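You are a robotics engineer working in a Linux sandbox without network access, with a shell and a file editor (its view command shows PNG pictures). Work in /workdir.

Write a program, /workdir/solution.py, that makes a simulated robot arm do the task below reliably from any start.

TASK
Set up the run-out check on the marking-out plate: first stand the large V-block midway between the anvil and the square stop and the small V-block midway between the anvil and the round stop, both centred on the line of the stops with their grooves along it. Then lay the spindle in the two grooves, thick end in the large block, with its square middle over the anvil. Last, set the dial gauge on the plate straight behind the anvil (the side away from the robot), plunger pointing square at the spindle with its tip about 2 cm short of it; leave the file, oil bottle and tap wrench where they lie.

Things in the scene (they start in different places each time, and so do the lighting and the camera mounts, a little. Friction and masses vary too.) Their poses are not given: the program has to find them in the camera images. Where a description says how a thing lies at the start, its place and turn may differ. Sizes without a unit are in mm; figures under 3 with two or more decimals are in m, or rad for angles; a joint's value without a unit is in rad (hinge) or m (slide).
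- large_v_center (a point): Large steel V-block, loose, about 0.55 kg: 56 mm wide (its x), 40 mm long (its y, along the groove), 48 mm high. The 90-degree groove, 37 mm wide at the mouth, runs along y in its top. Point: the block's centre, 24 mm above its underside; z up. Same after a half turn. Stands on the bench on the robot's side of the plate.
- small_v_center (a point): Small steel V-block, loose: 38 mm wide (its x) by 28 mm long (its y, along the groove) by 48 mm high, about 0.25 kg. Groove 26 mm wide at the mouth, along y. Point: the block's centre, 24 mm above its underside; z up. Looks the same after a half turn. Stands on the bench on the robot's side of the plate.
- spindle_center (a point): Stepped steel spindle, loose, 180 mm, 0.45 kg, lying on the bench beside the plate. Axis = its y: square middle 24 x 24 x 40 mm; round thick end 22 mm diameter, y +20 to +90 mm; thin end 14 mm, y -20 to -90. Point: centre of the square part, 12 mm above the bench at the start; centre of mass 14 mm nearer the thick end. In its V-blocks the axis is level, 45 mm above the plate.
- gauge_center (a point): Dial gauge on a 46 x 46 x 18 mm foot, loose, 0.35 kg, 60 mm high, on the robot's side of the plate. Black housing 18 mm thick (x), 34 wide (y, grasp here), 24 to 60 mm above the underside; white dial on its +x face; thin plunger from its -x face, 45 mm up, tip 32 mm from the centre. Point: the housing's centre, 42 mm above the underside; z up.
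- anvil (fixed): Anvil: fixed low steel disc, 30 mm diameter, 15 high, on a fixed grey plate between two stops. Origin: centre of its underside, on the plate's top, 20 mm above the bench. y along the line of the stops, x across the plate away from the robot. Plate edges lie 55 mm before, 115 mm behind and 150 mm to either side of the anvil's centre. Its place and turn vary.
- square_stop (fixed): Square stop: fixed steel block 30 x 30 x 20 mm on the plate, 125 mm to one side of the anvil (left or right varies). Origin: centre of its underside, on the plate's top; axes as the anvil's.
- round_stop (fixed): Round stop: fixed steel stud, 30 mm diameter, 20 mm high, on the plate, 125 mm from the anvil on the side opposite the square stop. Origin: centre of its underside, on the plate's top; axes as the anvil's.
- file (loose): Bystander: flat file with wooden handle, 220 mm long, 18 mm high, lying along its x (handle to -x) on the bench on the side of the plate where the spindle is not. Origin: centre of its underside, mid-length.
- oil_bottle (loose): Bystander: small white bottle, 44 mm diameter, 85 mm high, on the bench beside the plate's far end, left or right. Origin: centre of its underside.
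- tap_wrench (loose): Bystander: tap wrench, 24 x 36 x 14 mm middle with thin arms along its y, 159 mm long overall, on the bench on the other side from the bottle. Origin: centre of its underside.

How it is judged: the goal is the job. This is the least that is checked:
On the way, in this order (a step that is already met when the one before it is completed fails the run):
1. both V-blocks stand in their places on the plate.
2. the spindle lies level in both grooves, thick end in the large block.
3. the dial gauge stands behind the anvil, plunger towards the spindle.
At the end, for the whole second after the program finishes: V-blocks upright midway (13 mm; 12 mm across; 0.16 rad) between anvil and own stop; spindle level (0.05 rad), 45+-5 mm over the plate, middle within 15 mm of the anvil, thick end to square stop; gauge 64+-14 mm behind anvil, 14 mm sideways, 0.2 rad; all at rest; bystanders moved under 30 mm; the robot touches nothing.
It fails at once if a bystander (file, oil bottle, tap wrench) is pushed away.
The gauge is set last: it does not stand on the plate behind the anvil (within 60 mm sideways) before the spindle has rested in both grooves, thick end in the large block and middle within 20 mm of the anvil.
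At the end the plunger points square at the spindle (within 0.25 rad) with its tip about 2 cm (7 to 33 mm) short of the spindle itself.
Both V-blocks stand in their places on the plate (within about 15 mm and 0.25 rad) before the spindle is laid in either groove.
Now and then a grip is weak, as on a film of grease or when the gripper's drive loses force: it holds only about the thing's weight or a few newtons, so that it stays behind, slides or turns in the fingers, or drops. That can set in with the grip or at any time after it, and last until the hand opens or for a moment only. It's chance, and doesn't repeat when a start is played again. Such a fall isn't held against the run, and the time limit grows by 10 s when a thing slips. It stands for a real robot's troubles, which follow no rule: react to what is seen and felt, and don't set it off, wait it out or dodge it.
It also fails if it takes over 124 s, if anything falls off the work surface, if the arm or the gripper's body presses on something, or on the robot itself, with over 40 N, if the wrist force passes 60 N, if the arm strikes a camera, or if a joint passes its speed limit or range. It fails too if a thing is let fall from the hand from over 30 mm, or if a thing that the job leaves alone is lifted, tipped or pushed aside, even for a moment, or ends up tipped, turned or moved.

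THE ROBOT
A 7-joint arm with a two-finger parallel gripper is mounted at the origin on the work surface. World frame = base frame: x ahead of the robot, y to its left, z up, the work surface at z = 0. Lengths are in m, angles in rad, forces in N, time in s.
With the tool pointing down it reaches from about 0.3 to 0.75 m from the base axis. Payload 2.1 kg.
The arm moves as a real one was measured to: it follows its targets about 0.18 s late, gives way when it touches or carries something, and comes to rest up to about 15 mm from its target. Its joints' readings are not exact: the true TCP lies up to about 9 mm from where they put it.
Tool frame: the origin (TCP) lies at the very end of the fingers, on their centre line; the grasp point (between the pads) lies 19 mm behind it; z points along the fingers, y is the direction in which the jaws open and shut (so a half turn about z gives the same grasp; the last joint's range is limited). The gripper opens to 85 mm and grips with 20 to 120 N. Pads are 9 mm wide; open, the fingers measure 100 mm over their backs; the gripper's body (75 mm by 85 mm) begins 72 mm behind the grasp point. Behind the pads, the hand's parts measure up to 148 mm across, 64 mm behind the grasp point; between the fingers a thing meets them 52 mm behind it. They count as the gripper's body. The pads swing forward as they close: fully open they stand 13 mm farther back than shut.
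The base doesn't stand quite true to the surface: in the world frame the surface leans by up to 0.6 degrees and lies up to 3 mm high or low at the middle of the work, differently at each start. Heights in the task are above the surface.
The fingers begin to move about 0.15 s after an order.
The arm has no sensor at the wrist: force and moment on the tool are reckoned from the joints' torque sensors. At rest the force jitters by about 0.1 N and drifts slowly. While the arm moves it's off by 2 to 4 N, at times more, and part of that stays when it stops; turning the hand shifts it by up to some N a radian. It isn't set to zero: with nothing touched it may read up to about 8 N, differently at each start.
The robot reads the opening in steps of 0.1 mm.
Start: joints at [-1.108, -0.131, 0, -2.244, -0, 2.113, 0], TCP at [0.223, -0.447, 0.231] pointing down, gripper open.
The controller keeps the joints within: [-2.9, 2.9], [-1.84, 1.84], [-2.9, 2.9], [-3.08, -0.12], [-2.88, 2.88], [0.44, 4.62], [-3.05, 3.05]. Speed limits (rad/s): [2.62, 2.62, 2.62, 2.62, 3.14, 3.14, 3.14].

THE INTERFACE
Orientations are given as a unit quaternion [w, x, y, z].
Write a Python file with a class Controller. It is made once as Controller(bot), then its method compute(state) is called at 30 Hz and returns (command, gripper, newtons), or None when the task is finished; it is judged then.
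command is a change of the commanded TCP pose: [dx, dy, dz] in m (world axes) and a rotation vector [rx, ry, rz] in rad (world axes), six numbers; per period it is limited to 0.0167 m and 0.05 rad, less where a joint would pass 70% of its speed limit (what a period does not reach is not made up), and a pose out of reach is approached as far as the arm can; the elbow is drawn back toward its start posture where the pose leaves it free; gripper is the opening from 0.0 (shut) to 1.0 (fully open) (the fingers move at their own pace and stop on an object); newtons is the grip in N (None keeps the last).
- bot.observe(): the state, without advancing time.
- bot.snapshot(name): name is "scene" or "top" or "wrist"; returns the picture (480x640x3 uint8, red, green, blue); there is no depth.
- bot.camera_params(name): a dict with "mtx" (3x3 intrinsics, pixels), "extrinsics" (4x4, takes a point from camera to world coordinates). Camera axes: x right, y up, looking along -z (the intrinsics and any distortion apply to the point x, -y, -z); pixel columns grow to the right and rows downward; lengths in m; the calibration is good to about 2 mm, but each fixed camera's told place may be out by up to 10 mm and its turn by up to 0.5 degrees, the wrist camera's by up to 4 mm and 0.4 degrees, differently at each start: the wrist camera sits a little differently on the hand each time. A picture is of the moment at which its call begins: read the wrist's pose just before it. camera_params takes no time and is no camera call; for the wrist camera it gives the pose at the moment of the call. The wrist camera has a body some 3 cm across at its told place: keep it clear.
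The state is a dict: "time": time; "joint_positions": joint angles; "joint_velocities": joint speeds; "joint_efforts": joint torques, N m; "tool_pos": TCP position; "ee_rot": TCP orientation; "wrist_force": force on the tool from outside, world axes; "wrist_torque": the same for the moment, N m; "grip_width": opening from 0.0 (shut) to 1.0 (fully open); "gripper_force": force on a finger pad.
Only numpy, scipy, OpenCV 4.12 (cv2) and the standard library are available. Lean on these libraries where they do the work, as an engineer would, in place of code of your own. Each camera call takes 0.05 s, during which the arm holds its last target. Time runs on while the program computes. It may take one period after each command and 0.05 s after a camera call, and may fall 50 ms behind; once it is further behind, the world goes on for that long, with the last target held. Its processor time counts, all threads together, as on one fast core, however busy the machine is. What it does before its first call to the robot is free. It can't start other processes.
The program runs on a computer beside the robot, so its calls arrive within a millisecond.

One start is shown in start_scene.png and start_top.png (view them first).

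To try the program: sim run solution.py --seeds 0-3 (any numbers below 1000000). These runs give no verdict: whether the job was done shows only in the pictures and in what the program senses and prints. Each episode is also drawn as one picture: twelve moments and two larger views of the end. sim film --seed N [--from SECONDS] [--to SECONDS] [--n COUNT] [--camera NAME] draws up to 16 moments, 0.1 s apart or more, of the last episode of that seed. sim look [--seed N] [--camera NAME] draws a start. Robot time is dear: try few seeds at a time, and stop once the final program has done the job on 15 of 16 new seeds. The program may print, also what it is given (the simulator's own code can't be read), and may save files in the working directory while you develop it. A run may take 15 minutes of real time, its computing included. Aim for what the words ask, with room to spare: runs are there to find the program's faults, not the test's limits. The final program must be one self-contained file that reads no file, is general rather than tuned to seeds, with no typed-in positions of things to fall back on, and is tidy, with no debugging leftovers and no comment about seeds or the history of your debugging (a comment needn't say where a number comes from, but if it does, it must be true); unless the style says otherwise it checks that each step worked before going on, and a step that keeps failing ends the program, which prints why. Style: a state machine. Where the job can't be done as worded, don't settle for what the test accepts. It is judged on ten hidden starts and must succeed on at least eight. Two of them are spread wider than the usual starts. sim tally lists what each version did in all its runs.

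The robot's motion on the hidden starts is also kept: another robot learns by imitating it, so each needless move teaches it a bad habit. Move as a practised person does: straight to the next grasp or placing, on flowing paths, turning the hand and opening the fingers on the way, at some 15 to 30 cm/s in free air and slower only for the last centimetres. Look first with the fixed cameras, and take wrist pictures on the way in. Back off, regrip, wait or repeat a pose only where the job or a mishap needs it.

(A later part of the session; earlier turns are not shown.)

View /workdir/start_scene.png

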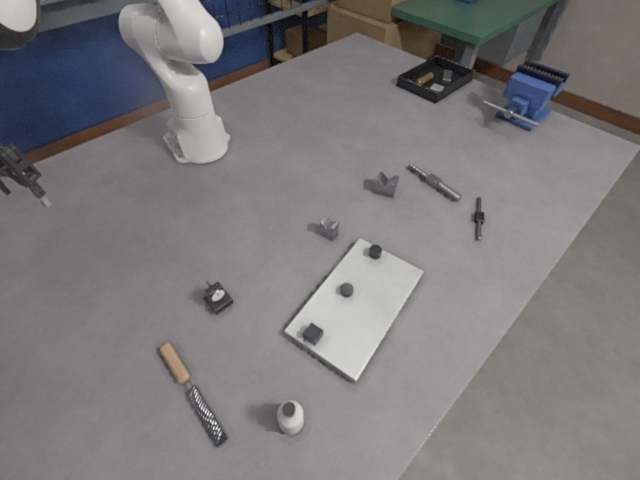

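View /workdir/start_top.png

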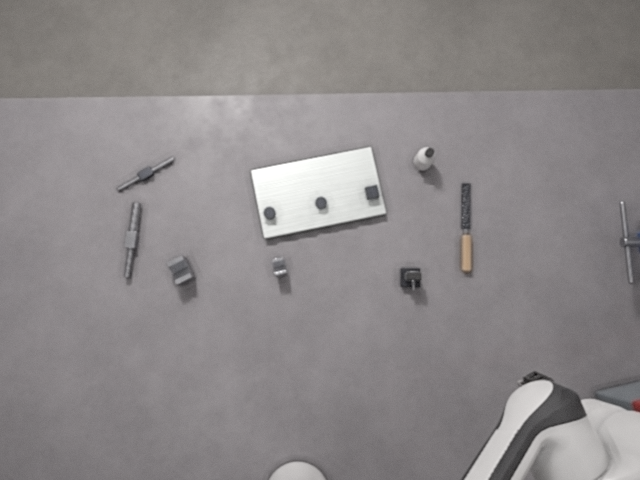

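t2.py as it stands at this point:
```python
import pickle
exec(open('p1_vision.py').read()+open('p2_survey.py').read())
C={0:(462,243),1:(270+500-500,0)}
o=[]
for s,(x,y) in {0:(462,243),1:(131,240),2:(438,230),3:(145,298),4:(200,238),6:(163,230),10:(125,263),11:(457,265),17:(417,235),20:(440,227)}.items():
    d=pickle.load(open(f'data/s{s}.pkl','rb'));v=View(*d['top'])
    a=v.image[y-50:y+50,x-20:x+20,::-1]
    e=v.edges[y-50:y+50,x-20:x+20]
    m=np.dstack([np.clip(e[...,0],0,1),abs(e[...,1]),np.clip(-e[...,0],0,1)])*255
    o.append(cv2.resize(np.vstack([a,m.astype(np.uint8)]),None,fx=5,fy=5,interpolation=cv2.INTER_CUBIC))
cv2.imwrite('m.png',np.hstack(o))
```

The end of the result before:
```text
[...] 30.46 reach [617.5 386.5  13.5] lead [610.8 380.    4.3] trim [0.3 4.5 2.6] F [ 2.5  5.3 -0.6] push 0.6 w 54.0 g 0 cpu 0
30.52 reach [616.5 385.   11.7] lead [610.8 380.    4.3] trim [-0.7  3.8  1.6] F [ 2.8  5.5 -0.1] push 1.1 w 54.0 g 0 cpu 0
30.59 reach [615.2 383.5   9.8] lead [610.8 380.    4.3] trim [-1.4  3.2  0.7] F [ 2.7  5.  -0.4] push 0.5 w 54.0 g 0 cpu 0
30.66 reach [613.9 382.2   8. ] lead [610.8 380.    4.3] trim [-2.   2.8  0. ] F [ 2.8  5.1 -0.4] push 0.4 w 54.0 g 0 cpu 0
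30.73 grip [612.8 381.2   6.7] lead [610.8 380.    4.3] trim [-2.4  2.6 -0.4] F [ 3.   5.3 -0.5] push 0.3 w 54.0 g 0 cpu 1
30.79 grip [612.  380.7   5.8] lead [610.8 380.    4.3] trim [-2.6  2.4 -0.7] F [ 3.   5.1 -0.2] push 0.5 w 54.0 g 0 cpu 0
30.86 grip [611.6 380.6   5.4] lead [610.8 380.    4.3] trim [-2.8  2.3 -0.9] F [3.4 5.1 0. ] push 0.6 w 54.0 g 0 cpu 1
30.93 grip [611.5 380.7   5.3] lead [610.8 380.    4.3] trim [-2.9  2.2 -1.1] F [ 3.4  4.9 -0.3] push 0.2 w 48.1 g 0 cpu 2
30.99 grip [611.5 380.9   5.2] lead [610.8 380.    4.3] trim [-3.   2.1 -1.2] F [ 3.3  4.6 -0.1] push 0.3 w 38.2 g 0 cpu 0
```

```bash
cd /workdir; cat > ident.py <<'E'
import pickle
exec(open('p1_vision.py').read())
from scipy.signal import savgol_filter
np.set_printoptions(precision=4,suppress=True,linewidth=200)
DH=[(0,.333,0),(0,0,-1),(0,.316,1),(.0825,0,1),(-.0825,.384,-1),(0,0,1),(.088,0,1)]
def frames(q):
    T=np.eye(4);o=[]
    for (a,d,al),t in zip(DH,q):
        T=T@pose((a,0,0),(al*np.pi/2,0,0))@pose((0,0,d),(0,0,t));o.append(T)
    return np.array(o)
def jac(q,p):
    F=frames(q);z=F[:,:3,2];return np.vstack([np.cross(z,p-F[:,:3,3]).T,z.T])
def tool(st): return pose(st['tool_pos'],Rotation.from_quat(st['ee_rot'],scalar_first=True).as_rotvec())
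def load(fn):
    log=pickle.load(open(fn,'rb'))[0][:-1]
    T=np.array([l['st']['time'] for l in log]);Q=np.array([l['st']['joint_positions'] for l in log]);V=np.array([l['st']['joint_velocities'] for l in log])
    off=inv(frames(Q[0])[-1])@tool(log[0]['st'])
    q=np.array([-1.108,-.131,0,-2.244,0,2.113,0]);q0=q.copy();C=frames(q)[-1]@off;QC=[]
    for l,qa in zip(log,Q):
        C=nudged(C,l['cmd'][:3],l['cmd'][3:])
        for _ in range(3):
            X=frames(q)[-1]@off;J=jac(q,X[:3,3]);P=np.linalg.pinv(J)
            q=q+P@difference(C,X)
        QC.append(q.copy()); q=q+(np.eye(7)-P@J)@(qa-q)*.3
    return log,T,Q,V,np.array(QC),off
if __name__=='__main__':
    log,T,Q,V,QC,off=load('data/run0.pkl');print(off, inv(frames(Q[400])[-1])@tool(log[400]['st']))
    im=np.full((1400,1900,3),255,np.uint8);X=(T/T[-1]*1890).astype(int)
    for j in range(7):
        e=np.interp(T-.18,T,QC[:,j])-Q[:,j]
        cv2.line(im,(0,100+200*j),(1900,100+200*j),(200,200,200))
        for y,c in ((e*3000,(0,0,255)),(V[:,j]*100,(255,0,0))): cv2.polylines(im,[np.c_[X,100+200*j-y].astype(np.int32)],False,c,1,cv2.LINE_AA)
    cv2.imwrite('v.png',im)
    for fn in ('data/run0.pkl','data/run1.pkl'):
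      log,T,Q,V,QC,off=load(fn)
      A=np.gradient(V,T,axis=0);W={'large V-block':5.4,'small V-block':2.45,'spindle':4.4,'dial gauge':3.4}
      G=np.array([jac(q,l['st']['tool_pos'])[2]*(W[l['part']] if l['state'] in('carry','set_down') else 0) for q,l in zip(Q,log)])
      ok=np.array([l['state'] in('reach','set_down') or (l['state']=='carry' and l['st']['tool_pos'][2]>.05) for l in log])
      for j in range(7):
        e=np.interp(T-.1,T,QC[:,j])-Q[:,j];m=ok&(abs(V[:,j])>.02)
        B=np.c_[V[:,j],np.sign(V[:,j]),A[:,j],G[:,j],np.ones(len(T))][m]
        c=np.linalg.lstsq(B,e[m],rcond=None)[0];print(j,c,'res',np.std(B@c-e[m]).round(4))
E
python3 ident.py
```

View /workdir/v.png

```text
[[ 1.     -0.      0.      0.    ]
 [-0.      1.     -0.     -0.    ]
 [-0.      0.      1.      0.2984]
 [ 0.      0.      0.      1.    ]] [[ 1.     -0.     -0.     -0.    ]
 [ 0.      1.      0.      0.    ]
 [ 0.     -0.      1.      0.2984]
 [ 0.      0.      0.      1.    ]]
0 [ 0.0965  0.0012  0.0039  0.     -0.0095] res 0.0164
1 [ 0.1849  0.0134  0.0108  0.0023 -0.0015] res 0.0122
2 [ 0.0986  0.0063 -0.0043  0.144   0.0095] res 0.0142
3 [ 0.1914  0.0209  0.0043 -0.0015  0.001 ] res 0.0123
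4 [ 0.1865  0.0124 -0.0033 -0.7937  0.0023] res 0.0135
5 [ 0.1301  0.019   0.0095 -0.0245 -0.002 ] res 0.0109
6 [ 0.12    0.0283  0.0006 -0.     -0.0083] res 0.0126
0 [ 0.1234 -0.0002  0.0086  0.     -0.0114] res 0.011
1 [0.182  0.0114 0.0103 0.0015 0.0001] res 0.0138
2 [0.1041 0.0028 0.0007 0.0154 0.0102] res 0.0122
3 [0.19   0.02   0.0054 0.0004 0.0012] res 0.0139
4 [ 0.0997  0.022  -0.0006  0.0615 -0.0041] res 0.0119
5 [ 0.1405  0.0146  0.0078 -0.0186 -0.0026] res 0.0118
6 [ 0.1172  0.0307  0.0007 -0.     -0.0048] res 0.0107
```

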